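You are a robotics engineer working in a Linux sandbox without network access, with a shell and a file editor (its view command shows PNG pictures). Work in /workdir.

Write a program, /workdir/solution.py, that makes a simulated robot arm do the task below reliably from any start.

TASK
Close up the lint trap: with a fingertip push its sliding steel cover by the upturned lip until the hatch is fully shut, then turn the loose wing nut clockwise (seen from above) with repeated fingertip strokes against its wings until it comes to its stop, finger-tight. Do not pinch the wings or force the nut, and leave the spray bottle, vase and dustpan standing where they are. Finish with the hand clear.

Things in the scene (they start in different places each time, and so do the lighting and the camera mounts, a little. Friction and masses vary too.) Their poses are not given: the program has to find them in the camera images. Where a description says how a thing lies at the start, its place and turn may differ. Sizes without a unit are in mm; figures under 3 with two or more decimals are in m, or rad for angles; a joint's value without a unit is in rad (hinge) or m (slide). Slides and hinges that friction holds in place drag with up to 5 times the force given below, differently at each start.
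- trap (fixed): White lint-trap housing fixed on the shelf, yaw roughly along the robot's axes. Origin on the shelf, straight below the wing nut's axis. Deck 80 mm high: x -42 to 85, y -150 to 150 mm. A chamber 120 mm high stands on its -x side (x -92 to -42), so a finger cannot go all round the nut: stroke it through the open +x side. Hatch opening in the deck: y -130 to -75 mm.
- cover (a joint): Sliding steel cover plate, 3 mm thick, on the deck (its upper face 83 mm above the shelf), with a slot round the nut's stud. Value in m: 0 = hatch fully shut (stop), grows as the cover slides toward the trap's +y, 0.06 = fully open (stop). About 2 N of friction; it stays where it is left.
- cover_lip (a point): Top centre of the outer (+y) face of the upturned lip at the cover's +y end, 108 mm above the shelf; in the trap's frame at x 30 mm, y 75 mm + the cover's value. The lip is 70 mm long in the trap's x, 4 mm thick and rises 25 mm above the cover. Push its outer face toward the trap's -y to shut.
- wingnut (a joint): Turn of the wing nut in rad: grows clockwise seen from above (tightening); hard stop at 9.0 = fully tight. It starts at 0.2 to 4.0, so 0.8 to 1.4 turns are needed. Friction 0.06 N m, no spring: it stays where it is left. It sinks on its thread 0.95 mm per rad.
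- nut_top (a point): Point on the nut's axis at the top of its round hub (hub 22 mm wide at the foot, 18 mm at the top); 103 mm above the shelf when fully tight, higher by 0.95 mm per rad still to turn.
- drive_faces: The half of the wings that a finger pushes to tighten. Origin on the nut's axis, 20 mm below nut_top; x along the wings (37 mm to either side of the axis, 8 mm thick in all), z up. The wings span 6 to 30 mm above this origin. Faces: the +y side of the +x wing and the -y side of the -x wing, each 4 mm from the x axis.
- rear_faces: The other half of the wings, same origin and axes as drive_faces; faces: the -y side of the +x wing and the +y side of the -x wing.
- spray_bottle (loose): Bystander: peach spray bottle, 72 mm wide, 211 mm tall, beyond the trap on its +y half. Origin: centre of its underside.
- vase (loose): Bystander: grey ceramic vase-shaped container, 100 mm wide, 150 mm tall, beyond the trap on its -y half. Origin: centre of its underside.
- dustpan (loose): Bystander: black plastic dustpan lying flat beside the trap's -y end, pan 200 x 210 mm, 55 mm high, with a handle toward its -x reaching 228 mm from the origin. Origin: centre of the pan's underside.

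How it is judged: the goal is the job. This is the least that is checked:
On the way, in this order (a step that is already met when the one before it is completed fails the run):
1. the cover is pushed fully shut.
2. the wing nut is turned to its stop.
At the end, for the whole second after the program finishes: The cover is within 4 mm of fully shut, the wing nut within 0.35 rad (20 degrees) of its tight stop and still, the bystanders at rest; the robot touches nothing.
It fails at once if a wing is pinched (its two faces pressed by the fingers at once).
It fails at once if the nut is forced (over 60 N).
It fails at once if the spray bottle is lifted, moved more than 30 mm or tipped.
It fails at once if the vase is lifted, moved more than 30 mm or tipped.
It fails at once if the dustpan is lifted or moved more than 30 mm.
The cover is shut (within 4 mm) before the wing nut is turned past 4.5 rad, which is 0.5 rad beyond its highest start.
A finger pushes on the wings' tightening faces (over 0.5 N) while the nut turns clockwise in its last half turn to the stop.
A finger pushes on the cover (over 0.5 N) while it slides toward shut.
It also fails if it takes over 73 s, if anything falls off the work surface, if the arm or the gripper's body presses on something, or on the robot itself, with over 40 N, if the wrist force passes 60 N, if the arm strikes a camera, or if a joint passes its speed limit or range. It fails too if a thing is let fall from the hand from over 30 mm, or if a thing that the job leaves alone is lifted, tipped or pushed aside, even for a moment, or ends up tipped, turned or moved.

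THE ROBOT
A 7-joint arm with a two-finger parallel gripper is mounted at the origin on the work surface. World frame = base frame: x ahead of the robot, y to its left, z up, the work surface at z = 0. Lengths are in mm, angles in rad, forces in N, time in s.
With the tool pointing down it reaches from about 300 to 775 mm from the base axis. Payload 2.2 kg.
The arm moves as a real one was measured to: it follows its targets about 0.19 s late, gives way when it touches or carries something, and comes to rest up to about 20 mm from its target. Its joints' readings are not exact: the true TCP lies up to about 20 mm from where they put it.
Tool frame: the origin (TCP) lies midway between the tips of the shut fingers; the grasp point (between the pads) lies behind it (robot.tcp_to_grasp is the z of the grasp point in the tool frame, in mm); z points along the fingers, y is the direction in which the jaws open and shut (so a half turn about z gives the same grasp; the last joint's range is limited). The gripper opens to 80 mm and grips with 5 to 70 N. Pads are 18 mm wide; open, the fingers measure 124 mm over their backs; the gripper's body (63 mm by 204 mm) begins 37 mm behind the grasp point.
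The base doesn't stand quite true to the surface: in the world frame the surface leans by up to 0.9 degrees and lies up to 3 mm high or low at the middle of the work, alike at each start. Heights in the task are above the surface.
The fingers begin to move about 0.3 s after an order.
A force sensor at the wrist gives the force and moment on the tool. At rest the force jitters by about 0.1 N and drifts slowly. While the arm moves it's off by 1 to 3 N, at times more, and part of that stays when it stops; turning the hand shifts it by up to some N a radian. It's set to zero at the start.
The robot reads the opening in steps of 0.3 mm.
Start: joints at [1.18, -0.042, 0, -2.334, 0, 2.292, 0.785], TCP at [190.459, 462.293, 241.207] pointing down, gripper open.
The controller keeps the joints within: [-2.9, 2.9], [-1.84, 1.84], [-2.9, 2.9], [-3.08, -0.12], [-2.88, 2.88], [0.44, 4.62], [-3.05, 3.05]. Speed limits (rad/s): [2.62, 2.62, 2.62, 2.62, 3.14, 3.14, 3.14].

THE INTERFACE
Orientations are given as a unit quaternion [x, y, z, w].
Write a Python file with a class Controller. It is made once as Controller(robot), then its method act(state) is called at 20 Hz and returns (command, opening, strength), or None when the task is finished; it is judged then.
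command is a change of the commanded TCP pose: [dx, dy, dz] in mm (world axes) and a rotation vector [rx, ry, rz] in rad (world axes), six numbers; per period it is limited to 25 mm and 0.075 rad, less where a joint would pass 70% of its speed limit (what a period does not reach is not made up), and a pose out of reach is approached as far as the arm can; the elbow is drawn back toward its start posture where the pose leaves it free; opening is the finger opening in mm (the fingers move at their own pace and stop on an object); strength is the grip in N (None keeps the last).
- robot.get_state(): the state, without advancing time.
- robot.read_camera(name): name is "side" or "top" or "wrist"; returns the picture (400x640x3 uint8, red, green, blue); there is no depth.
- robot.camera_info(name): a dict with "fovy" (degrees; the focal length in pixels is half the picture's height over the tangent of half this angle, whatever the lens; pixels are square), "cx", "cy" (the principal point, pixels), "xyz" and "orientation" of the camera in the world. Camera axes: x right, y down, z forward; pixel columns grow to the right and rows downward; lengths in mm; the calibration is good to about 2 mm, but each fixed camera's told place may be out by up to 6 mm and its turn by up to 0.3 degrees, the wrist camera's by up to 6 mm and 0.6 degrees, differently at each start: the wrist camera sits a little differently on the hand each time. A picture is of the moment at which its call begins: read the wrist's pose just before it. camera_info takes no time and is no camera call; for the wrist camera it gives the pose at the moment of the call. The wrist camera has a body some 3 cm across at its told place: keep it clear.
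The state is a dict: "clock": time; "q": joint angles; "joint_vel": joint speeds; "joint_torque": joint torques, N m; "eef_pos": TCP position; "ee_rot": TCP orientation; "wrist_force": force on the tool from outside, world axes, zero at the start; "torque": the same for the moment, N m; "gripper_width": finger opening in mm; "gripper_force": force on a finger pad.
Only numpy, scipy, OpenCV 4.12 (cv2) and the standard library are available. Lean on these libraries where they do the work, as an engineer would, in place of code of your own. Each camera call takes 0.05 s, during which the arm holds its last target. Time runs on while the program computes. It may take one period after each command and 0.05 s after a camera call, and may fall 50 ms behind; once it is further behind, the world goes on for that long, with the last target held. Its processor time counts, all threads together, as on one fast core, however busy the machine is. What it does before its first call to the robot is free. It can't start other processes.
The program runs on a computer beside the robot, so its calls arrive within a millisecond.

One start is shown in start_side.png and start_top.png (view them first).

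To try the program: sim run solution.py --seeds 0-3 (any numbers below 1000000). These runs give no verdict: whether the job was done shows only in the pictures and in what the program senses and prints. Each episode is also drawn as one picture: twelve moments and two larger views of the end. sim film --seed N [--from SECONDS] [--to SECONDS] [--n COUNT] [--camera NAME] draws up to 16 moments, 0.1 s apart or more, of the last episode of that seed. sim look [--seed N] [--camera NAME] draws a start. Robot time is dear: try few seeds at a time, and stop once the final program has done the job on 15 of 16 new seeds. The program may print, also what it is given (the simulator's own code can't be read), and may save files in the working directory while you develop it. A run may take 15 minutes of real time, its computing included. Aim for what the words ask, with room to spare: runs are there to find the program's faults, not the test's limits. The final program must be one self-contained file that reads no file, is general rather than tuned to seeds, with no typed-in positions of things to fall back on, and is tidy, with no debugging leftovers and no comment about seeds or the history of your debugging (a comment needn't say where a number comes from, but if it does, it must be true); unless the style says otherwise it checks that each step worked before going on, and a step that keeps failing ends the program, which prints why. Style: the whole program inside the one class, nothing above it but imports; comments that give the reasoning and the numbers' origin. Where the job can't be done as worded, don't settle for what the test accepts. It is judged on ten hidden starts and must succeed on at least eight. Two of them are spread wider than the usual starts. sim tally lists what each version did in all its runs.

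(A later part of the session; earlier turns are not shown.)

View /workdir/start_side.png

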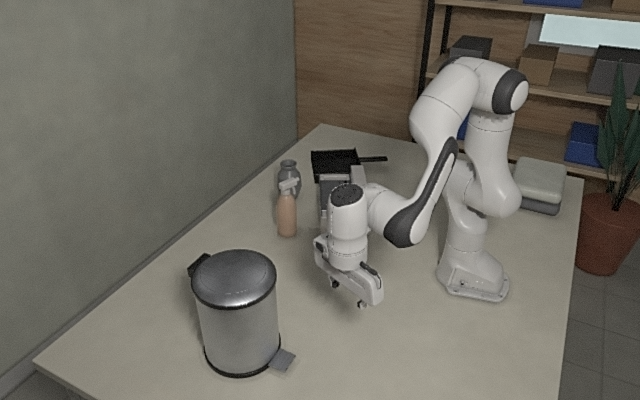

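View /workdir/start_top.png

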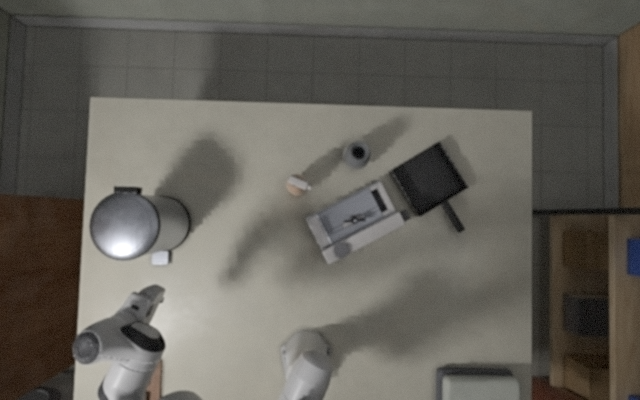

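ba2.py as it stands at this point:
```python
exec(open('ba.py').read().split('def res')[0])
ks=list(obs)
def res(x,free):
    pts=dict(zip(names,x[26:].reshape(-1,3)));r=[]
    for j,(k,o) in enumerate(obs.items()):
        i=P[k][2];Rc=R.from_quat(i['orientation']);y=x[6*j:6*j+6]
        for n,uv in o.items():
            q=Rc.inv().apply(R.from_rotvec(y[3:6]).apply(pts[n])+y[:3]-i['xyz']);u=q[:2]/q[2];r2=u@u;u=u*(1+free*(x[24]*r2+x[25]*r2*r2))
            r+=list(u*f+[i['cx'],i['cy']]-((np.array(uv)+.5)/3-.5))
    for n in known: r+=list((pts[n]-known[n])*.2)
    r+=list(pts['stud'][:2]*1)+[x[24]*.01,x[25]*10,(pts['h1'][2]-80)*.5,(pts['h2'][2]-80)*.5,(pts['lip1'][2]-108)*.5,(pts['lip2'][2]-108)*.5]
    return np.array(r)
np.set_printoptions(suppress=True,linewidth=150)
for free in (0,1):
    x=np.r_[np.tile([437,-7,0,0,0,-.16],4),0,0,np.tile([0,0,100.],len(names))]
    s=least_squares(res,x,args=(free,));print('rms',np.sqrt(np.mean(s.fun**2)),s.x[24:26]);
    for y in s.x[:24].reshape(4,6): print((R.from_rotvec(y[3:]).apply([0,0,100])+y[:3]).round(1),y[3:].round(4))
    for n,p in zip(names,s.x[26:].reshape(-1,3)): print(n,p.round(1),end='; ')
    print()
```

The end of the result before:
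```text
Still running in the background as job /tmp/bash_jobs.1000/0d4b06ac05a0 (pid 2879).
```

```bash
kill -- -$(cat /tmp/bash_jobs.1000/0d4b06ac05a0/pid); cd /workdir; sed -i 's/args=(free,))/args=(free,),x_scale="jac",max_nfev=30)/' ba2.py; OMP_NUM_THREADS=1 timeout 200 python3 ba2.py
```

```text
rms 0.40333583893028857 [0. 0.]
[441.9 -11.1 103.2] [ 0.0009 -0.0038 -0.1947]
[440.8  -8.2 105.3] [    -3.4041    -24.7598 -20828.9354]
[439.7  -6.  106.6] [ 0.0009  0.0033 -0.1884]
[437.9  -4.7 105.8] [     0.0207     -0.2934 790814.0814]
A [ -91.6 -150.   117.7]; B [-90.9 150.  114.5]; C [-43.1 150.1 118.3]; D [ -42.8 -152.1  116. ]; c1 [-32.8 -82.8  79.8]; c2 [ 82.7 -83.4  85.9]; cap [-68.9  90.2 131.5]; d1 [ -33.4 -151.9   77.4]; d2 [  83.  -151.3   85.1]; h1 [ -21.  -134.2   80.6]; h2 [  69.4 -135.5   80.4]; lip1 [ -4.  126.6 109.1]; lip2 [ 66.3 129.9 108.2]; r1 [ -38.7 -151.9   81. ]; r2 [  88.2 -151.4   88. ]; r3 [ 88.5 149.3  85.1]; r4 [-38.2 149.8  78.9]; s1 [-4.2 65.5 78.2]; s2 [ 9.3 65.9 79.2]; stud [  0.    0.1 130.6]; w1 [ 33.4 -18.6 118.2]; w2 [-31.4  19.1 113.6]; 
rms 53.89877596660369 [-0.43278053  0.04309584]
[434.6 -19.6 112.1] [ 0.3008  0.0937 -0.4108]
[420.3 -23.6 101.8] [    -0.0014      0.0095 639344.9315]
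[448.  -21.8  71.6] [ 0.2377  0.0866 -0.4066]
[ 295.  -261.8 1213.7] [ 2.35620000e+00 -7.42500000e-01 -1.09235806e+08]
A [ -18.3 -169.4   88.5]; B [-172.2  139.3   41.3]; C [-116.1  169.6   98.2]; D [ -13.1 -204.4  117.7]; c1 [-17.3 -91.   89. ]; c2 [ 88.3 -41.7 131. ]; cap [-98.2 109.   26.9]; d1 [ -21.4 -196.3  131.1]; d2 [ 114.9 -187.5  200.7]; h1 [ -19.1 -200.1  131.6]; h2 [ 104.5 -132.4  107.7]; lip1 [-38.1 117.7 114.7]; lip2 [  5.2 136.1 142.5]; r1 [ -24.7 -197.1  125.5]; r2 [ 121.9 -186.3  201.6]; r3 [ 18.5 165.2 125.5]; r4 [-49.6 110.8  93.6]; s1 [-11.   98.   -9.2]; s2 [ 4.3 99.5  4.9]; stud [13.5 24.3 65.1]; w1 [51.2 12.2 91.2]; w2 [-32.4  55.2 -25.3];
```

```bash
cd /workdir; cat > ba2.py <<'E'
exec(open('ba.py').read().split('def res')[0])
np.set_printoptions(suppress=True,linewidth=150)
def res(x,free):
    pts=dict(zip(names,x[26:].reshape(-1,3)));r=[]
    for j,(k,o) in enumerate(obs.items()):
        i=P[k][2];Rc=R.from_quat(i['orientation']);y=x[6*j:6*j+6]
        X=np.array([pts[n] for n in o]);uv=np.array(list(o.values()))
        q=Rc.inv().apply(R.from_rotvec(y[3:6]).apply(X-[0,0,100])+y[:3]-i['xyz']);u=q[:,:2]/q[:,2:];r2=(u*u).sum(1)[:,None];u=u*(1+free*(x[24]*r2+x[25]*r2*r2))
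        r+=list((u*f+[i['cx'],i['cy']]-((uv+.5)/3-.5)).ravel())
    for n in known: r+=list((pts[n]-known[n])*.7)
    r+=list(pts['stud'][:2]*1)+[x[24]*.01,x[25]*10,(pts['h1'][2]-80),(pts['h2'][2]-80),(pts['lip1'][2]-108),(pts['lip2'][2]-108),pts['c1'][2]-83,pts['c2'][2]-83,pts['d1'][2]-80,pts['d2'][2]-80,pts['lip1'][0]+5,pts['lip2'][0]-65]
    return np.array(r)
for free in (0,1):
    x=np.r_[np.tile([440,-7,104,0,0,-.19],4),0,0,np.tile([0,0,100.],len(names))]
    for it in range(25):
        r=res(x,free);J=np.array([(res(x+1e-5*e,free)-r)/1e-5 for e in np.eye(len(x))]).T
        H=J.T@J; lam=np.r_[np.tile([1,1,1,1e4,1e4,1e4],4),1e4,1e4,np.zeros(len(x)-26)]*(1e3*.4**it)+1e-6
        x=x-np.linalg.solve(H+np.diag(lam),J.T@r)
    print('rms',np.sqrt(np.mean(r**2)),x[24:26]);print(x[:24].reshape(4,6).round(3))
    for n,p in zip(names,x[26:].reshape(-1,3)): print(n,p.round(1),end='; ')
    print()
E
OMP_NUM_THREADS=1 timeout 200 python3 ba2.py
```

```text
rms 0.4035723323116543 [0. 0.]
[[442.676 -11.566 104.046  -0.01   -0.055  -0.196]
 [441.576  -8.656 105.991  -0.011  -0.053  -0.192]
 [440.644  -6.448 106.981  -0.009  -0.044  -0.189]
 [438.892  -5.591 105.956  -0.01   -0.043  -0.188]]
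A [ -91.5 -150.3  120. ]; B [-91.  150.  119.5]; C [-42.9 150.5 120.3]; D [ -42.7 -150.2  119.4]; c1 [-34.7 -81.9  82.9]; c2 [ 80.  -82.5  83. ]; cap [-68.   90.  135.4]; d1 [ -35.3 -150.3   80. ]; d2 [  81.2 -150.6   80.1]; h1 [ -22.8 -133.7   80.4]; h2 [  65.7 -133.3   79.9]; lip1 [ -4.5 127.5 108.5]; lip2 [ 64.4 128.4 107.6]; r1 [ -40.4 -150.4   83.5]; r2 [  85.6 -149.9   84.5]; r3 [ 85.7 148.5  82.7]; r4 [-40.3 150.3  80.9]; s1 [-6.4 65.5 79.6]; s2 [ 7.  65.8 80.2]; stud [  0.2   0.  131.4]; w1 [ 32.8 -18.4 117.4]; w2 [-31.7  19.  115.9]; 
rms 0.38798997235570987 [ 0.03360835 -0.02617974]
[[443.501 -11.624 101.599  -0.011  -0.053  -0.196]
 [442.25   -8.698 104.088  -0.01   -0.049  -0.192]
 [441.301  -6.425 105.192  -0.009  -0.04   -0.189]
 [439.528  -5.336 104.512  -0.013  -0.036  -0.189]]
A [ -91.4 -150.3  120. ]; B [-91.2 149.9 119.8]; C [-42.9 150.3 120.1]; D [ -42.7 -150.3  119.6]; c1 [-34.8 -82.2  82.8]; c2 [ 80.5 -82.9  83.1]; cap [-68.3  90.7 133.6]; d1 [ -35.1 -150.4   79.9]; d2 [  81.5 -151.    80.1]; h1 [ -22.8 -134.    80.3]; h2 [  66.  -133.8   79.9]; lip1 [ -4.5 127.4 108.5]; lip2 [ 64.6 128.5 107.6]; r1 [ -40.2 -150.7   83.1]; r2 [  86.2 -150.5   84. ]; r3 [ 86.6 149.4  81.3]; r4 [-40.1 147.   85. ]; s1 [-6.3 66.  78.7]; s2 [ 7.3 66.4 79.1]; stud [  0.1   0.2 130.7]; w1 [ 32.8 -18.5 117.6]; w2 [-32.   19.3 115. ];
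```

```bash
cd /workdir; python3 -c "
import pickle,numpy as np
np.set_printoptions(suppress=True,linewidth=170)
L,P=pickle.load(open('d/p1.pk','rb'))
for st,p in L[255::2]:
  print(round(st['clock'],2),p.round(1),(st['eef_pos']-p).round(1),st['wrist_force'].round(1),st['joint_vel'].round(3))
" | head -120; (for s in $(seq 8 67); do sim look --seed $s --camera top; done) | tail -2
```

```text
13.3 [466.4 -12.  155. ] [ 2.9 -3.6 -8.1] [-0.6 -0.8 -0.1] [ 0.001  0.001  0.001 -0.    -0.    -0.     0.001]
13.4 [465.  -10.3 155. ] [ 4.3 -5.3 -8.1] [-0.6 -0.6  0.1] [ 0.    -0.001 -0.    -0.004  0.001 -0.001  0.003]
13.5 [462.6  -7.2 155. ] [ 6.3 -8.3 -8.2] [-0.8 -0.6  0.1] [ 0.001 -0.013  0.011 -0.022  0.     0.005  0.017]
13.6 [459.4  -3.1 155. ] [  8.3 -11.1  -8.4] [-0.6 -0.8 -0.3] [-0.    -0.032  0.039 -0.052 -0.     0.014  0.046]
13.7 [455.8   1.5 155. ] [  9.9 -13.   -8.6] [-0.6 -1.  -0.1] [ 0.018 -0.055  0.052 -0.081  0.     0.021  0.075]
13.8 [452.    6.4 155. ] [ 10.8 -13.8  -8.8] [-1.  -1.5  0.6] [ 0.043 -0.075  0.056 -0.105  0.     0.026  0.098]
13.9 [448.4  11.  155. ] [ 11.  -13.4  -8.9] [-1.3 -0.9  0.2] [ 0.057 -0.088  0.056 -0.118 -0.     0.027  0.111]
14.0 [445.2  15.1 155. ] [ 10.5 -12.2  -8.8] [-0.9 -0.1  0.7] [ 0.059 -0.093  0.053 -0.121 -0.     0.027  0.109]
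14.1 [442.8  18.2 155. ] [  9.3 -10.4  -8.6] [-1.1 -0.2  0.8] [ 0.056 -0.089  0.046 -0.112 -0.     0.024  0.098]
14.2 [441.5  19.9 155. ] [ 7.4 -8.1 -8.4] [-0.9 -0.3  0. ] [ 0.046 -0.078  0.033 -0.096  0.001  0.02   0.079]
14.3 [441.3  20.1 155. ] [ 5.  -5.5 -8.1] [-0.9 -0.1  0.1] [ 0.033 -0.059  0.017 -0.069  0.     0.013  0.05 ]
14.4 [441.3  20.1 155. ] [ 3.4 -4.1 -7.9] [-0.7 -0.9 -0.1] [ 0.016 -0.034 -0.001 -0.036  0.     0.007  0.017]
14.5 [441.3  20.1 155. ] [ 2.8 -3.9 -7.6] [-0.7 -0.6  0.2] [ 0.    -0.014  0.    -0.013 -0.     0.003  0.002]
14.6 [441.3  20.1 155. ] [ 2.6 -3.9 -7.5] [-0.8 -0.6  0.1] [-0.    -0.002  0.    -0.002  0.     0.003  0.   ]
14.7 [441.3  20.1 155. ] [ 2.6 -3.9 -7.5] [-0.7 -0.8  0.1] [ 0.    -0.    -0.    -0.001 -0.    -0.     0.001]
14.8 [441.3  20.1 155. ] [ 2.6 -3.9 -7.5] [-0.8 -0.8 -0. ] [ 0.    -0.001 -0.001 -0.    -0.001 -0.001  0.001]
14.9 [441.3  20.1 155. ] [ 2.6 -3.9 -7.5] [-0.8 -0.8 -0. ] [-0.    -0.    -0.    -0.001  0.     0.     0.   ]
15.0 [444.2  19.5 155. ] [-0.3 -3.3 -7.5] [-0.8 -0.8 -0.1] [ 0.    -0.     0.    -0.    -0.     0.003  0.001]
15.1 [447.   18.6 155. ] [-3.  -2.3 -7.5] [-0.8 -0.6  0.2] [-0.    -0.    -0.001 -0.001 -0.     0.012  0.   ]
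15.2 [449.8  17.4 155. ] [-5.4 -1.1 -7.4] [-0.9 -0.9  0.1] [-0.     0.     0.    -0.     0.     0.014  0.   ]
15.3 [452.3  15.9 155. ] [-7.6  0.4 -7.2] [-0.9 -0.8 -0.1] [ 0.     0.    -0.     0.002 -0.     0.01  -0.   ]
15.4 [454.7  14.1 155. ] [-9.4  2.2 -6.8] [-1.  -0.7  0. ] [ 0.    -0.    -0.002  0.022  0.    -0.     0.   ]
15.5 [456.9  12.1 155. ] [-10.1   3.8  -5.7] [-0.9 -0.7  0.3] [ 0.     0.    -0.018  0.036  0.001  0.001 -0.   ]
15.6 [458.9   9.8 155. ] [-10.2   4.9  -4.4] [-0.4 -0.8  0.1] [-0.     0.    -0.032  0.035 -0.     0.001 -0.   ]
15.7 [460.6   7.4 155. ] [-10.2   5.8  -3.2] [-0.6 -0.3  0.2] [-0.     0.002 -0.037  0.034 -0.001 -0.    -0.   ]
15.8 [462.1   4.8 155. ] [-10.    6.7  -2.3] [-0.8 -0.1 -0.1] [ 0.     0.016 -0.039  0.037  0.    -0.     0.   ]
15.9 [463.2   2.  155. ] [-9.6  7.7 -1.9] [-0.7 -0.2 -0.1] [-0.     0.029 -0.041  0.039 -0.    -0.001 -0.   ]
16.0 [464.1  -0.8 155. ] [-9.1  8.7 -1.9] [-0.9 -0.3  0.4] [-0.006  0.035 -0.038  0.038 -0.    -0.001 -0.   ]
16.1 [464.7  -3.7 155. ] [-8.4  9.5 -2.1] [-0.5 -0.3  0.1] [-0.02   0.033 -0.03   0.035 -0.     0.    -0.   ]
16.2 [464.9  -6.7 155. ] [-7.7 10.  -2.4] [-0.8 -0.8 -0.3] [-0.029  0.026 -0.027  0.027  0.    -0.    -0.003]
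16.3 [464.8  -9.7 155. ] [-6.9 10.3 -2.5] [-0.7 -0.8 -0.1] [-0.035  0.018 -0.027  0.018 -0.     0.    -0.039]
16.4 [464.4 -12.6 155. ] [-6.1 10.4 -2.6] [-1.4 -0.8  0.2] [-0.039  0.008 -0.027  0.008 -0.     0.    -0.056]
16.5 [463.7 -15.5 155. ] [-5.4 10.2 -2.7] [-0.6 -0.3 -0. ] [-0.041  0.001 -0.025  0.001  0.001  0.001 -0.063]
16.6 [462.7 -18.3 155. ] [-4.4 10.  -2.7] [-1.  -0.5  0. ] [-0.04   0.    -0.024  0.    -0.001  0.    -0.063]
16.7 [461.4 -21.  155. ] [-3.2  9.8 -2.7] [-1.2 -0.1 -0.1] [-0.041  0.    -0.022  0.     0.    -0.002 -0.062]
16.8 [459.9 -23.6 155. ] [-1.7  9.5 -2.7] [-0.5 -0.3 -0.1] [-0.039 -0.001 -0.021  0.     0.     0.002 -0.059]
16.9 [458.  -25.9 155. ] [ 0.1  9.2 -2.7] [-0.1 -0.5  0.1] [-0.039  0.    -0.018  0.001 -0.    -0.001 -0.057]
17.0 [456. -28. 155.] [ 2.   8.8 -2.7] [-0.8 -0.7  0.1] [-0.038 -0.001 -0.017 -0.    -0.001  0.001 -0.054]
17.1 [453.7 -30.  155. ] [ 4.2  8.3 -2.8] [-0.3 -0.3  0.5] [-0.036 -0.001 -0.014 -0.005 -0.001  0.    -0.05 ]
17.2 [451.2 -31.6 155. ] [ 5.9  7.8 -3.2] [-0.5 -0.7 -0.1] [-0.034  0.    -0.012 -0.023 -0.     0.    -0.045]
17.3 [448.5 -33.  155. ] [ 7.   7.2 -4.3] [-1.1 -0.4  0. ] [-0.032 -0.    -0.009 -0.034  0.     0.001 -0.041]
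17.4 [445.8 -34.1 155. ] [ 7.8  6.6 -5.6] [-1.  -0.6 -0.1] [-0.029 -0.001 -0.007 -0.04  -0.    -0.    -0.035]
17.5 [442.9 -34.9 155. ] [ 8.6  6.1 -7.1] [-0.8 -0.6 -0.3] [-0.027 -0.002 -0.003 -0.042  0.001 -0.001 -0.029]
17.6 [440.  -35.4 155. ] [ 9.3  5.5 -8.3] [-0.8 -0.3 -0.9] [-0.025 -0.026 -0.    -0.056  0.001  0.    -0.023]
17.7 [437.  -35.5 155. ] [ 9.6  4.9 -8.9] [-1.3 -0.4 -0.1] [-0.018 -0.052  0.    -0.072  0.     0.    -0.016]
17.8 [434.  -35.4 155. ] [ 9.8  4.3 -8.9] [-0.6 -0.5  0.4] [-0.013 -0.072  0.    -0.084  0.001 -0.    -0.011]
17.9 [432.5 -35.2 155. ] [ 8.2  4.  -8.7] [-0.5 -0.1 -0.3] [-0.006 -0.081  0.    -0.093  0.     0.001 -0.004]
18.0 [432.5 -35.2 155. ] [ 5.3  4.  -8.4] [-1.1 -0.2  0.1] [-0.001 -0.072  0.    -0.077 -0.     0.007 -0.001]
18.1 [432.5 -35.2 155. ] [ 3.6  4.2 -7.9] [-1.  -0.6  0.2] [-0.    -0.044 -0.001 -0.04  -0.     0.003  0.   ]
18.2 [432.5 -35.2 155. ] [ 2.9  4.2 -7.5] [-0.9 -0.7 -0.2] [-0.002 -0.018 -0.    -0.015  0.     0.002 -0.001]
18.3 [432.5 -35.2 155. ] [ 2.7  4.1 -7.4] [-0.5 -0.6  0. ] [-0.003 -0.002 -0.    -0.002 -0.     0.001 -0.002]
18.4 [432.5 -35.2 155. ] [ 2.7  3.9 -7.4] [-0.6 -0.6 -0. ] [-0.004  0.     0.001  0.     0.    -0.    -0.002]
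18.5 [432.5 -35.2 155. ] [ 2.6  3.8 -7.4] [-0.7 -0.7  0. ] [-0.003 -0.    -0.     0.     0.    -0.001 -0.002]
18.65 [432.9 -35.2 155. ] [ 2.3  3.6 -7.4] [-0.7 -0.5 -0.1] [-0.003 -0.001  0.     0.    -0.     0.    -0.002]
18.75 [433.8 -35.2 155. ] [ 1.4  3.5 -7.3] [-0.7 -0.6  0. ] [-0.001  0.    -0.     0.     0.001  0.002 -0.002]
18.85 [435.1 -35.2 155. ] [ 0.1  3.4 -7.3] [-0.7 -0.5 -0. ] [-0.001 -0.    -0.     0.001  0.     0.005 -0.   ]
18.95 [436.8 -35.2 155. ] [-1.4  3.4 -7.3] [-0.6 -0.6 -0.1] [-0.001 -0.    -0.001  0.    -0.     0.007 -0.001]
19.05 [438.5 -35.2 155. ] [-3.   3.4 -7.2] [-0.5 -0.8  0. ] [ 0.     0.     0.    -0.     0.     0.008  0.   ]
19.15 [440.3 -35.2 155. ] [-4.6  3.3 -7.1] [-0.6 -0.7  0. ] [-0.001  0.    -0.    -0.001 -0.     0.009  0.   ]
19.25 [441.9 -35.2 155. ] [-6.   3.3 -7.1] [-0.8 -0.5  0.1] [ 0.     0.    -0.001 -0.001 -0.001  0.009  0.   ]
19.35 [443.3 -35.2 155. ] [-7.   3.3 -6.9] [-0.9 -0.6 -0.5] [-0.    -0.     0.     0.01  -0.    -0.001 -0.   ]
19.45 [444.2 -35.2 155. ] [-7.2  3.2 -6.4] [-1.  -0.3 -0.1] [-0.     0.001 -0.     0.018  0.001 -0.001 -0.   ]
19.55 [444.5 -35.2 155. ] [-6.6  3.2 -5.7] [-0.6 -0.4 -0.2] [ 0.001 -0.     0.     0.018  0.001  0.     0.001]
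19.65 [444.5 -35.2 155. ] [-5.9  3.1 -5.2] [-0.6 -0.1  0.3] [-0.001 -0.     0.     0.011  0.    -0.    -0.   ]
19.75 [444.5 -35.2 155. ] [-5.6  3.  -5. ] [-0.8 -0.4  0.3] [-0.002  0.001  0.     0.002 -0.     0.    -0.   ]
19.85 [444.5 -35.2 155. ] [-5.6  3.  -4.9] [-0.8 -0.4  0.1] [-0.002  0.     0.     0.001  0.001 -0.001 -0.001]
19.95 [444.5 -35.2 155. ] [-5.6  2.9 -4.9] [-0.8 -0.4  0.2] [-0.002 -0.     0.001  0.     0.     0.    -0.   ]
20.05 [444.5 -34.8 155. ] [-5.6  2.5 -4.9] [-0.8 -0.4  0.1] [-0.002  0.    -0.    -0.    -0.    -0.001  0.   ]
20.15 [444.5 -33.9 155. ] [-5.6  1.6 -4.9] [-0.7 -0.5  0.3] [-0.001 -0.     0.002 -0.001 -0.    -0.     0.   ]
20.25 [444.5 -32.6 155. ] [-5.6  0.5 -4.9] [-0.8 -0.4  0.1] [ 0.    -0.     0.011  0.    -0.    -0.    -0.   ]
20.35 [444.5 -31.  155. ] [-5.5 -0.4 -4.9] [-0.9 -0.6  0.1] [ 0.    -0.     0.02  -0.    -0.    -0.001  0.   ]
20.45 [444.5 -29.2 155. ] [-5.4 -1.1 -4.9] [-0.8 -0.5 -0.1] [-0.     0.001  0.027 -0.     0.    -0.     0.   ]
20.55 [444.5 -27.4 155. ] [-5.4 -1.7 -4.9] [-0.6 -0.7 -0.1] [ 0.     0.     0.03  -0.    -0.    -0.    -0.001]
20.65 [444.5 -25.8 155. ] [-5.3 -2.  -4.9] [-0.5 -0.7 -0.1] [-0.     0.     0.03  -0.    -0.     0.    -0.001]
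20.75 [444.5 -24.4 155. ] [-5.2 -2.1 -4.9] [-1.  -0.5 -0.1] [ 0.    -0.     0.027 -0.001 -0.    -0.    -0.001]
20.85 [444.5 -23.5 155. ] [-5.1 -1.8 -4.9] [-0.7 -0.7  0.4] [ 0.     0.     0.024  0.001 -0.    -0.     0.001]
20.95 [444.5 -23.2 155. ] [-5.1 -1.3 -4.9] [-1.  -0.6 -0. ] [-0.     0.001  0.017 -0.    -0.     0.     0.001]
21.05 [444.5 -23.2 155. ] [-5.  -0.7 -4.9] [-0.9 -0.5 -0. ] [ 0.001  0.     0.009  0.    -0.    -0.     0.001]
21.15 [444.5 -23.2 155. ] [-5.  -0.5 -4.9] [-0.8 -0.4  0. ] [ 0.     0.     0.002  0.     0.001 -0.     0.   ]
21.25 [444.5 -23.2 155. ] [-5.  -0.5 -4.9] [-0.8 -0.5  0. ] [-0.    -0.     0.    -0.     0.    -0.001 -0.   ]
21.35 [444.5 -23.2 155. ] [-5.  -0.5 -4.9] [-0.8 -0.6  0. ] [-0.001  0.    -0.001 -0.    -0.    -0.    -0.001]
21.45 [444.5 -23.2 155.3] [-5.  -0.5 -5.3] [-0.8 -0.5  0.1] [ 0.    -0.    -0.    -0.    -0.    -0.001  0.   ]
21.55 [444.5 -23.2 156.2] [-5.  -0.5 -6.2] [-1.  -0.4  0.1] [ 0.    -0.    -0.     0.    -0.     0.001  0.001]
21.65 [444.5 -23.2 157.6] [-5.  -0.5 -7.5] [-0.8 -0.4  0.1] [-0.    -0.    -0.    -0.    -0.001  0.     0.   ]
21.75 [444.5 -23.2 159.2] [-4.9 -0.5 -9.1] [-0.9 -0.1  0. ] [-0.     0.    -0.     0.006 -0.001  0.    -0.   ]
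21.85 [444.5 -23.2 161. ] [ -4.4  -0.5 -10.5] [-0.4 -0.4  0.4] [-0.    -0.     0.     0.014  0.    -0.     0.   ]
21.95 [444.5 -23.2 162.8] [ -3.5  -0.6 -11.6] [-0.8 -0.3  0.2] [ 0.    -0.001  0.     0.017 -0.    -0.001 -0.   ]
22.05 [444.5 -23.2 164.4] [ -2.6  -0.6 -12.6] [-1.  -0.4  0.2] [ 0.001 -0.004 -0.     0.016 -0.     0.     0.   ]
22.15 [444.5 -23.2 165.8] [ -1.8  -0.7 -13. ] [-0.8 -0.4 -0.3] [ 0.001 -0.016 -0.     0.009 -0.    -0.001  0.   ]
22.25 [444.5 -23.2 166.7] [ -1.2  -0.7 -12.8] [-1.2 -0.5  0.1] [ 0.    -0.025  0.     0.001  0.    -0.     0.001]
22.35 [444.5 -23.2 167. ] [ -0.7  -0.7 -11.9] [-0.9 -0.1 -0.1] [-0.    -0.025 -0.001  0.001 -0.     0.001 -0.   ]
22.45 [444.5 -23.2 167. ] [ -0.3  -0.7 -11. ] [-0.7 -0.2  0.1] [-0.    -0.017  0.    -0.     0.001  0.001  0.   ]
22.55 [444.5 -23.2 167. ] [ -0.1  -0.8 -10.5] [-0.8 -0.5 -0.1] [ 0.    -0.005 -0.     0.    -0.     0.001 -0.   ]
22.65 [444.5 -23.2 167. ] [ -0.   -0.7 -10.4] [-0.7 -0.5 -0. ] [-0.     0.     0.001 -0.    -0.    -0.001  0.001]
22.75 [444.5 -23.2 167. ] [ -0.   -0.7 -10.3] [-0.7 -0.4 -0.1] [-0.     0.    -0.     0.    -0.     0.001 -0.   ]
22.85 [444.5 -23.2 166.7] [ -0.   -0.8 -10. ] [-0.7 -0.4 -0.1] [ 0.    -0.    -0.     0.     0.     0.001  0.001]
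22.95 [444.5 -23.2 165.8] [-0.  -0.7 -9.1] [-0.7 -0.4 -0.1] [ 0.    -0.     0.     0.    -0.     0.001 -0.   ]
23.05 [444.5 -23.2 164.4] [-0.1 -0.7 -7.8] [-0.8 -0.4  0. ] [ 0.001  0.     0.001  0.001 -0.    -0.001 -0.   ]
23.15 [444.5 -23.2 162.8] [-0.  -0.8 -6.1] [-0.7 -0.4 -0.1] [ 0.     0.    -0.001  0.    -0.001 -0.    -0.001]
23.25 [444.5 -23.2 161. ] [-0.1 -0.7 -4.4] [-0.7 -0.4 -0.1] [-0.     0.    -0.001  0.    -0.    -0.001  0.   ]
23.35 [444.5 -23.2 159.2] [-0.  -0.7 -2.6] [-0.7 -0.4 -0. ] [ 0.    -0.001  0.     0.     0.    -0.001 -0.   ]
23.45 [444.5 -23.2 157.6] [-0.  -0.7 -0.9] [-0.8 -0.4 -0. ] [-0.     0.    -0.     0.001 -0.     0.    -0.001]
23.55 [444.5 -23.2 156.2] [-0.1 -0.7  0.3] [-0.6 -0.4  0.1] [-0.001  0.007  0.    -0.     0.001 -0.    -0.001]
23.65 [444.5 -23.2 155.3] [-0.3 -0.7  0.6] [-1.  -0.8 -0.1] [-0.    0.02  0.    0.    0.    0.   -0.  ]
23.75 [444.5 -23.2 155. ] [-0.7 -0.7 -0.1] [-1.  -0.4  0.1] [ 0.     0.024  0.    -0.001 -0.    -0.     0.   ]
23.85 [444.5 -23.2 155. ] [-1.1 -0.7 -1. ] [-0.6 -0.3  0. ] [-0.     0.018 -0.    -0.    -0.    -0.    -0.   ]
23.95 [444.5 -23.2 155. ] [-1.3 -0.7 -1.6] [-0.5 -0.5 -0.2] [-0.     0.008  0.001  0.001  0.     0.    -0.   ]
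24.05 [444.5 -23.2 155. ] [-1.4 -0.7 -1.7] [-0.7 -0.4 -0.2] [ 0. -0.  0. -0. -0. -0.  0.]
24.15 [444.5 -23.2 155. ] [-1.4 -0.7 -1.7] [-0.7 -0.4 -0. ] [ 0.  0.  0.  0.  0. -0.  0.]
24.25 [444.5 -23.5 155. ] [-1.4 -0.4 -1.7] [-0.7 -0.4 -0.1] [-0.     0.    -0.    -0.001  0.     0.     0.   ]
24.35 [444.5 -24.4 155. ] [-1.4  0.6 -1.7] [-0.6 -0.4 -0.2] [-0.    -0.001 -0.    -0.    -0.     0.001 -0.001]
24.45 [444.5 -25.8 155. ] [-1.4  1.9 -1.7] [-0.7 -0.5 -0.2] [-0.    -0.001 -0.    -0.     0.001  0.    -0.001]
24.55 [444.5 -27.4 155. ] [-1.4  3.5 -1.7] [-0.6 -0.5 -0.2] [ 0.  0. -0. -0. -0.  0.  0.]
24.65 [444.5 -29.2 155. ] [-1.4  5.2 -1.7] [-0.9 -0.3 -0. ] [-0.007 -0.     0.     0.     0.001  0.    -0.001]
24.75 [444.5 -31.  155. ] [-1.4  6.3 -1.7] [-1.2 -0.4 -0.2] [-0.023  0.     0.     0.001  0.001 -0.    -0.   ]
24.85 [444.5 -32.6 155. ] [-1.5  6.8 -1.7] [-0.7 -0.4 -0.2] [-0.031  0.001 -0.     0.001  0.    -0.001  0.   ]
24.95 [444.5 -33.9 155. ] [-1.6  6.7 -1.7] [-0.8 -0.3 -0.1] [-0.032 -0.001 -0.     0.     0.    -0.     0.   ]
25.05 [444.5 -34.8 155. ] [-1.7  6.3 -1.7] [-0.7 -0.5 -0.2] [-0.027  0.     0.     0.     0.    -0.    -0.   ]
25.15 [444.5 -35.2 155. ] [-1.7  5.6 -1.7] [-0.8 -0.6 -0.1] [-0.019 -0.    -0.     0.     0.    -0.001  0.   ]
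25.25 [444.5 -35.2 155. ] [-1.8  4.9 -1.7] [-0.7 -0.8  0. ] [-0.01   0.     0.001  0.    -0.    -0.    -0.   ]
picture: /workdir/pics/look_68.png
picture: /workdir/pics/look_69.png
```

```bash
cd /workdir; (for s in $(seq 1 24); do sim look --seed $s --camera wrist; done) | tail -1; python3 -c "
import cv2,numpy as np
ims=[cv2.imread(f'pics/look_{i}.png')[270:400,170:640].copy() for i in range(70,94)]
for i in ims: cv2.line(i,(0,28),(470,28),(0,0,255),1)
cv2.imwrite('m.png',np.vstack([np.hstack(ims[i:i+4]) for i in range(0,24,4)]))
ims=[cv2.imread(f'pics/look_{i}.png')[60:370,150:520] for i in range(10,70)]
ims=[cv2.resize(i,None,fx=.55,fy=.55,interpolation=cv2.INTER_AREA) for i in ims]
cv2.imwrite('m2.png',np.vstack([np.hstack(ims[i:i+10]) for i in range(0,60,10)]))
"
```

View /workdir/m.png

View /workdir/m2.png

```text
picture: /workdir/pics/look_93.png
```

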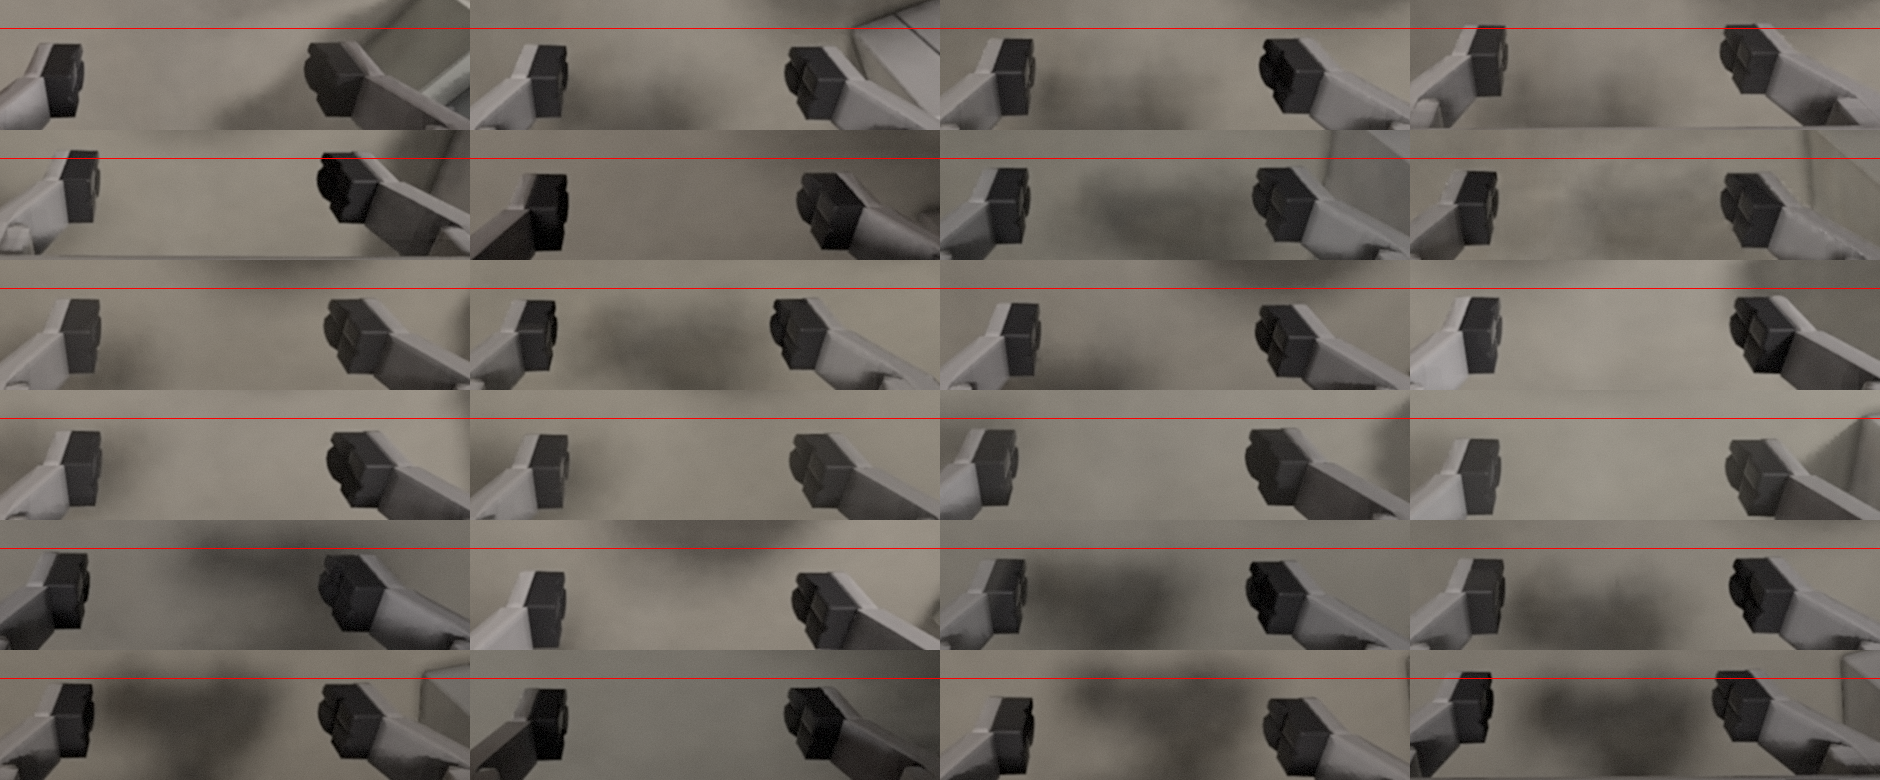

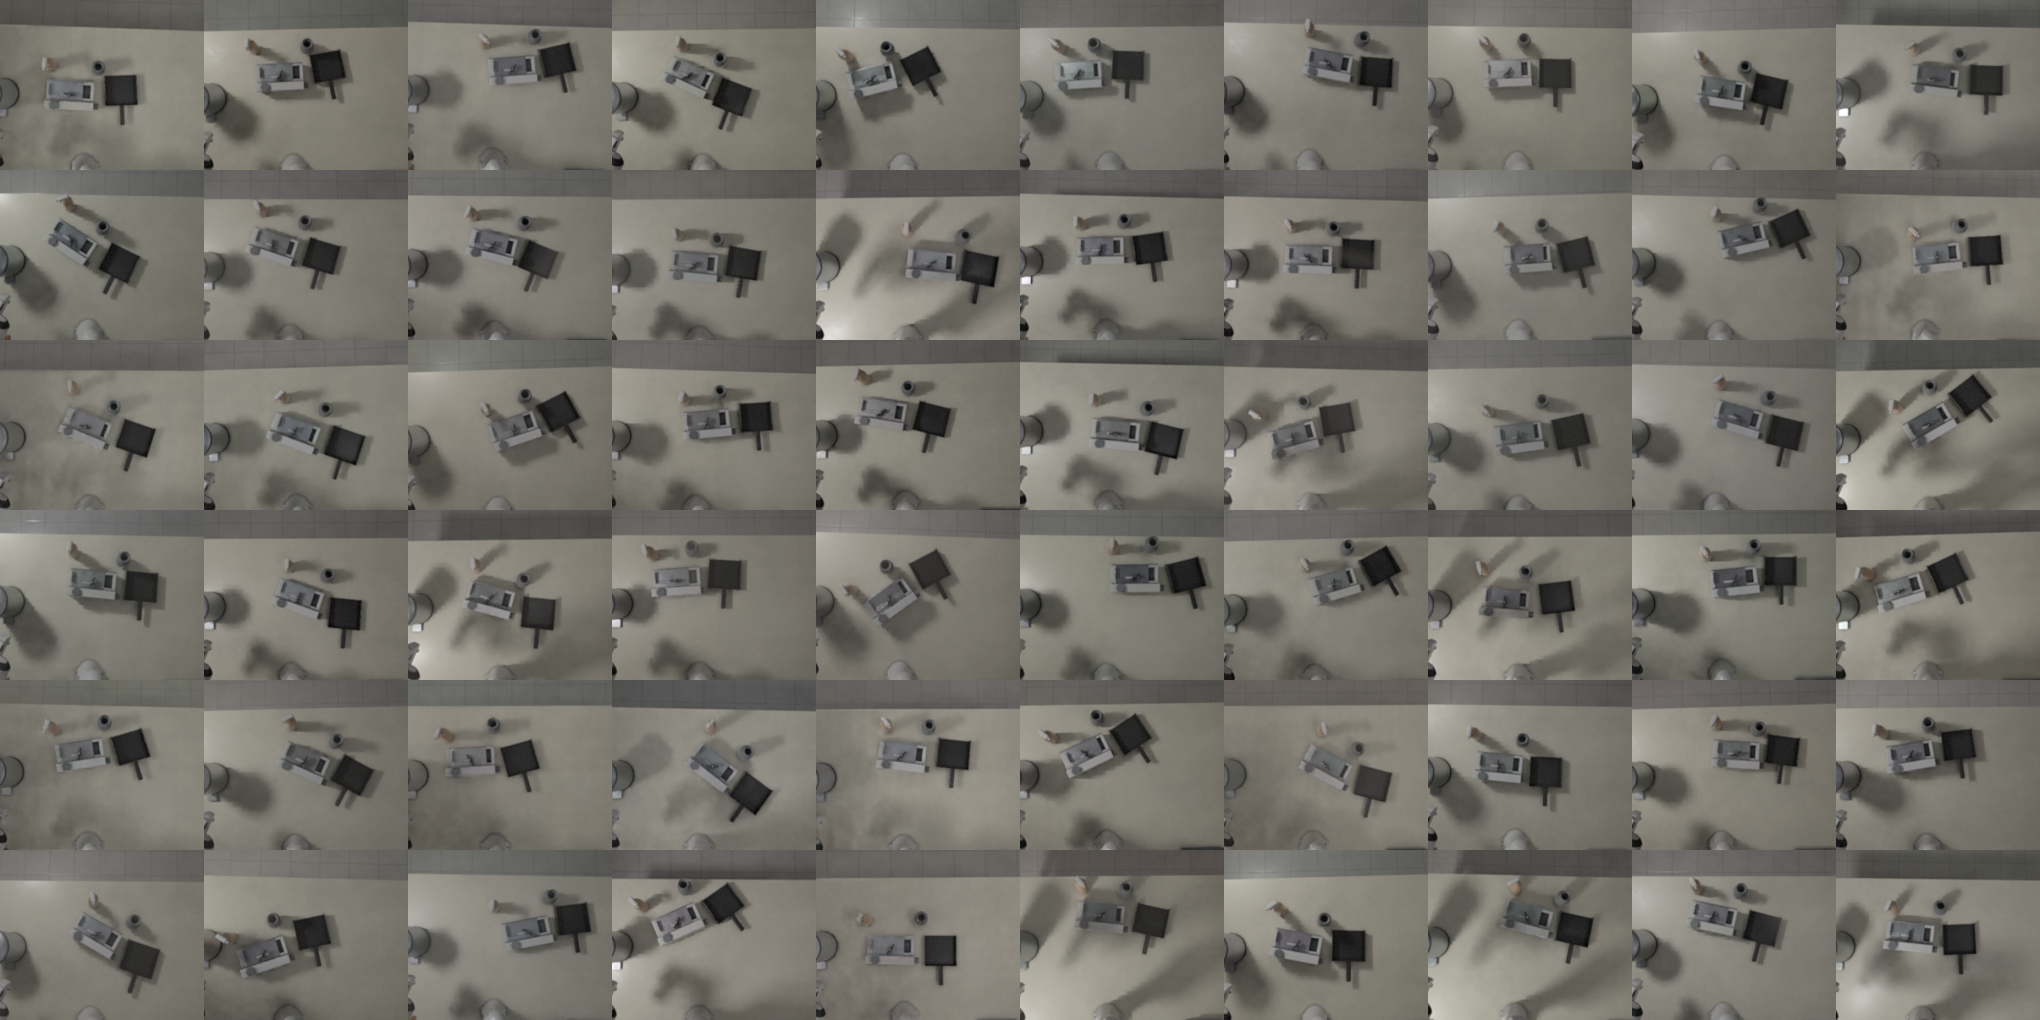

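```bash
cd /workdir; cat > vis.py <<'E'
import cv2
import numpy as np
from scipy.optimize import least_squares
from scipy.spatial.transform import Rotation


class Vis:
    @staticmethod
    def pose(rotation, position):
        matrix = np.eye(4)
        matrix[:3, :3] = rotation.as_matrix()
        matrix[:3, 3] = position
        return matrix

    @staticmethod
    def apply(pose, points):
        return np.asarray(points, float) @ pose[:3, :3].T + pose[:3, 3]

    def view(self, image, info):
        focal = image.shape[0] / 2 / np.tan(np.radians(info["fovy"]) / 2)
        lens = np.array([[focal, 0, info["cx"]], [0, focal, info["cy"]], [0, 0, 1]])
        rgb = image.astype(np.float32)
        return {"rgb": rgb, "grey": cv2.GaussianBlur(rgb.mean(axis=2), (0, 0), 0.8), "lens": lens,
                "pose": self.pose(Rotation.from_quat(info["orientation"]), info["xyz"])}

    def project(self, view, frame, points):
        seen = self.apply(np.linalg.inv(view["pose"]) @ frame, points) @ view["lens"].T
        return seen[..., :2] / seen[..., 2:]

    def match_trap(self, view, frame, reach, yaws, eye):
        step, deck = 3.0, 83.0
        low, high = np.array([-120.0, -204.0]), np.array([105.0, 204.0])
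        size = np.round((high - low) / step).astype(int)
        drawn = np.full((size[1], size[0], 2), (0.62, 1.0), np.float32)
        for x0, x1, y0, y1, z, shade in ((-42, 85, -150, 150, 80, .72), (-42, 85, -88, 122, 83, .48),
                                       (-23, 66, -128, -88, 80, .2), (-12, 12, -12, 12, 100, .25),
                                       (-92, -42, -150, 150, 120, .75), (-90, -45, 68, 112, 135, .48)):
            corners = eye[:2] + (np.array([[x0, y0], [x1, y1]]) - eye[:2]) * (eye[2] - deck) / (eye[2] - z)
            a, b = np.round((corners - low) / step).astype(int)
            drawn[max(a[1],0):b[1] + 1, max(a[0],0):b[0] + 1] = shade, 0
        drawn = cv2.GaussianBlur(drawn, (0, 0), 1)
        rgb = cv2.GaussianBlur(view["rgb"], (0, 0), 1)
        total = rgb.sum(axis=2)
        layers = np.dstack([total, (rgb[..., 0] + rgb[..., 1] - 2 * rgb[..., 2]) / (total + 100)])
        span = size + 2 * int(reach / step)
        start = low - step * int(reach / step)
        grid = np.array([[0, 0], [span[0], 0], span, [0, span[1]]], np.float32)
        best = (-np.inf, None)
        self.allm=[]
        for yaw in yaws:
            turned = frame @ self.pose(Rotation.from_euler("z", yaw), [0, 0, 0])
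            pixels = self.project(view, turned, np.c_[start + grid * step, np.full(4, deck)])
            warp = cv2.getPerspectiveTransform(pixels.astype(np.float32), grid)
            flat = cv2.warpPerspective(layers, warp, tuple(span), borderMode=cv2.BORDER_REPLICATE)
            score = sum(cv2.matchTemplate(flat[..., k].copy(), drawn[..., k].copy(), cv2.TM_CCOEFF_NORMED) for k in (0, 1)) / 2
            _, peak, _, where = cv2.minMaxLoc(score)
            shift = start + np.array(where) * step - low
            found = turned @ self.pose(Rotation.identity(), [*shift, 0])
            s2=score.copy(); cv2.circle(s2,where,15,-1,-1)
            self.allm.append((peak,found,s2.max()))
            if peak > best[0]:
                best = (peak, found)
        return best
E
cat > t1.py <<'E'
from vis import *
import pickle,time,glob
V=Vis(); info=pickle.load(open(sorted(glob.glob('d/s_*'))[0],'rb'))[1]['top'][0]
out=[]
for n in list(range(1,9))+list(range(10,70)):
    im=cv2.imread(f'pics/look_{n}.png'); v=V.view(im[...,::-1],info); t=time.process_time()
    s,F=V.match_trap(v,V.pose(Rotation.identity(),[520,0,0]),360,np.radians(np.arange(-66,67,4)),np.array([0,0,1200.]))
    sec=max(p if np.linalg.norm(f[:3,3]-F[:3,3])>45 else q for p,f,q in V.allm)
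    print(n-1 if n<9 else n-2,round(s,2),round(sec,2),F[:2,3].round(),round(np.degrees(np.arctan2(F[1,0],F[0,0]))),V.apply(F,[30,262,0])[:2].round(),round(time.process_time()-t,2))
    p=V.project(v,F,[[-92,-150,120],[-92,150,120],[85,150,80],[85,-150,80]]);cv2.polylines(im,[p.round().astype(int)],True,(0,0,255),1)
    c=p.mean(0).astype(int);out.append(cv2.resize(im[c[1]-70:c[1]+70,c[0]-70:c[0]+70],(170,170)))
out+=[out[0]*0]*4
cv2.imwrite('m.png',np.vstack([np.hstack(out[i:i+12]) for i in range(0,72,12)]))
E
timeout 600 python3 t1.py
```

View /workdir/m.png

```text
0 0.84 0.51 [429.   4.] -10 [504. 257.] 0.46
1 0.72 0.51 [447.  63.] 42 [294. 278.] 0.36
2 0.8 0.51 [465.  64.] 6 [467. 327.] 0.35
3 0.7 0.51 [ 650. -116.] -6 [707. 141.] 0.37
4 0.79 0.51 [559.  -6.] -18 [668. 234.] 0.38
5 0.74 0.48 [532. 163.] -18 [642. 403.] 0.38
6 0.76 0.46 [463. -89.] -18 [572. 151.] 0.4
7 0.8 0.52 [438.  79.] -14 [530. 326.] 0.4
8 0.75 0.52 [470. 110.] -2 [509. 371.] 0.42
9 0.72 0.5 [586.  74.] 2 [607. 337.] 0.43
10 0.74 0.52 [ 624. -104.] 6 [627. 160.] 0.41
11 0.69 0.51 [585.  72.] -26 [727. 294.] 0.41
12 0.7 0.51 [564. 196.] 14 [530. 458.] 0.4
13 0.59 0.48 [601. 183.] 2 [622. 446.] 0.42
14 0.77 0.51 [ 663. -107.] -10 [738. 145.] 0.4
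15 0.63 0.51 [608.  48.] 2 [629. 311.] 0.4
16 0.75 0.47 [485.  -9.] -10 [560. 244.] 0.43
17 0.76 0.51 [556. -70.] -10 [631. 182.] 0.44
18 0.77 0.5 [619. 103.] -34 [790. 304.] 0.42
19 0.79 0.5 [586. 114.] -18 [695. 354.] 0.46
20 0.75 0.46 [584.  21.] -14 [677. 268.] 0.42
21 0.78 0.5 [457.  37.] -6 [515. 294.] 0.42
22 0.71 0.49 [ 465. -175.] -6 [523.  82.] 0.43
23 0.74 0.52 [557.  46.] 2 [578. 309.] 0.42
24 0.78 0.49 [503.  19.] -2 [542. 279.] 0.44
25 0.67 0.53 [510. -73.] 6 [512. 190.] 0.42
26 0.75 0.49 [ 627. -143.] 14 [593. 118.] 0.41
27 0.81 0.51 [511. -82.] 6 [513. 181.] 0.39
28 0.79 0.51 [513.   6.] -22 [639. 238.] 0.4
29 0.78 0.5 [480. -19.] -22 [606. 212.] 0.42
30 0.75 0.5 [ 497. -115.] 18 [445. 144.] 0.4
31 0.79 0.51 [537. -43.] 6 [539. 220.] 0.4
32 0.74 0.49 [605. 134.] -10 [680. 387.] 0.41
33 0.79 0.5 [470. -49.] -6 [527. 208.] 0.39
34 0.7 0.47 [439. 113.] 14 [405. 374.] 0.4
35 0.76 0.53 [453. -22.] 6 [455. 242.] 0.38
36 0.81 0.52 [ 568. -113.] -18 [678. 126.] 0.39
37 0.8 0.51 [525. -39.] 30 [420. 203.] 0.39
38 0.7 0.5 [604. -30.] -6 [662. 227.] 0.38
39 0.74 0.52 [509. -44.] -18 [618. 196.] 0.39
40 0.8 0.49 [502.  39.] -14 [594. 286.] 0.41
41 0.72 0.5 [620. 145.] 2 [641. 407.] 0.42
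42 0.75 0.5 [495.  85.] 34 [374. 319.] 0.41
43 0.8 0.52 [ 637. -173.] 2 [658.  90.] 0.4
44 0.73 0.49 [ 588. -142.] 18 [536. 117.] 0.41
45 0.72 0.52 [484.  61.] -6 [541. 319.] 0.39
46 0.75 0.49 [617. -89.] 6 [619. 174.] 0.42
47 0.75 0.51 [548. 148.] 18 [495. 406.] 0.42
48 0.87 0.53 [597.  44.] 6 [599. 308.] 0.4
49 0.8 0.49 [546. -79.] -22 [672. 153.] 0.39
50 0.75 0.53 [557. 151.] 2 [578. 414.] 0.39
51 0.77 0.5 [521. -77.] -38 [706. 111.] 0.38
52 0.83 0.51 [584.   8.] -6 [641. 266.] 0.35
53 0.71 0.47 [598. 135.] 26 [510. 383.] 0.37
54 0.8 0.54 [521. -94.] -30 [678. 118.] 0.45
55 0.74 0.51 [522. 105.] -6 [579. 363.] 0.4
56 0.74 0.49 [ 597. -102.] -2 [637. 159.] 0.47
57 0.75 0.5 [588.  82.] 10 [572. 345.] 0.4
58 0.74 0.51 [534. -53.] -30 [691. 159.] 0.39
59 0.79 0.51 [404. 174.] 18 [351. 432.] 0.37
60 0.71 0.47 [ 542. -194.] 10 [526.  69.] 0.37
61 0.72 0.46 [608. 136.] 22 [537. 390.] 0.39
62 0.79 0.54 [439.  78.] -2 [478. 339.] 0.36
63 0.77 0.5 [645.  41.] -6 [702. 299.] 0.37
64 0.79 0.52 [466.  92.] -10 [541. 345.] 0.37
65 0.81 0.51 [634. -75.] -14 [727. 172.] 0.37
66 0.72 0.48 [642.  44.] -14 [735. 291.] 0.37
67 0.8 0.51 [520.  84.] -6 [577. 342.] 0.39
```

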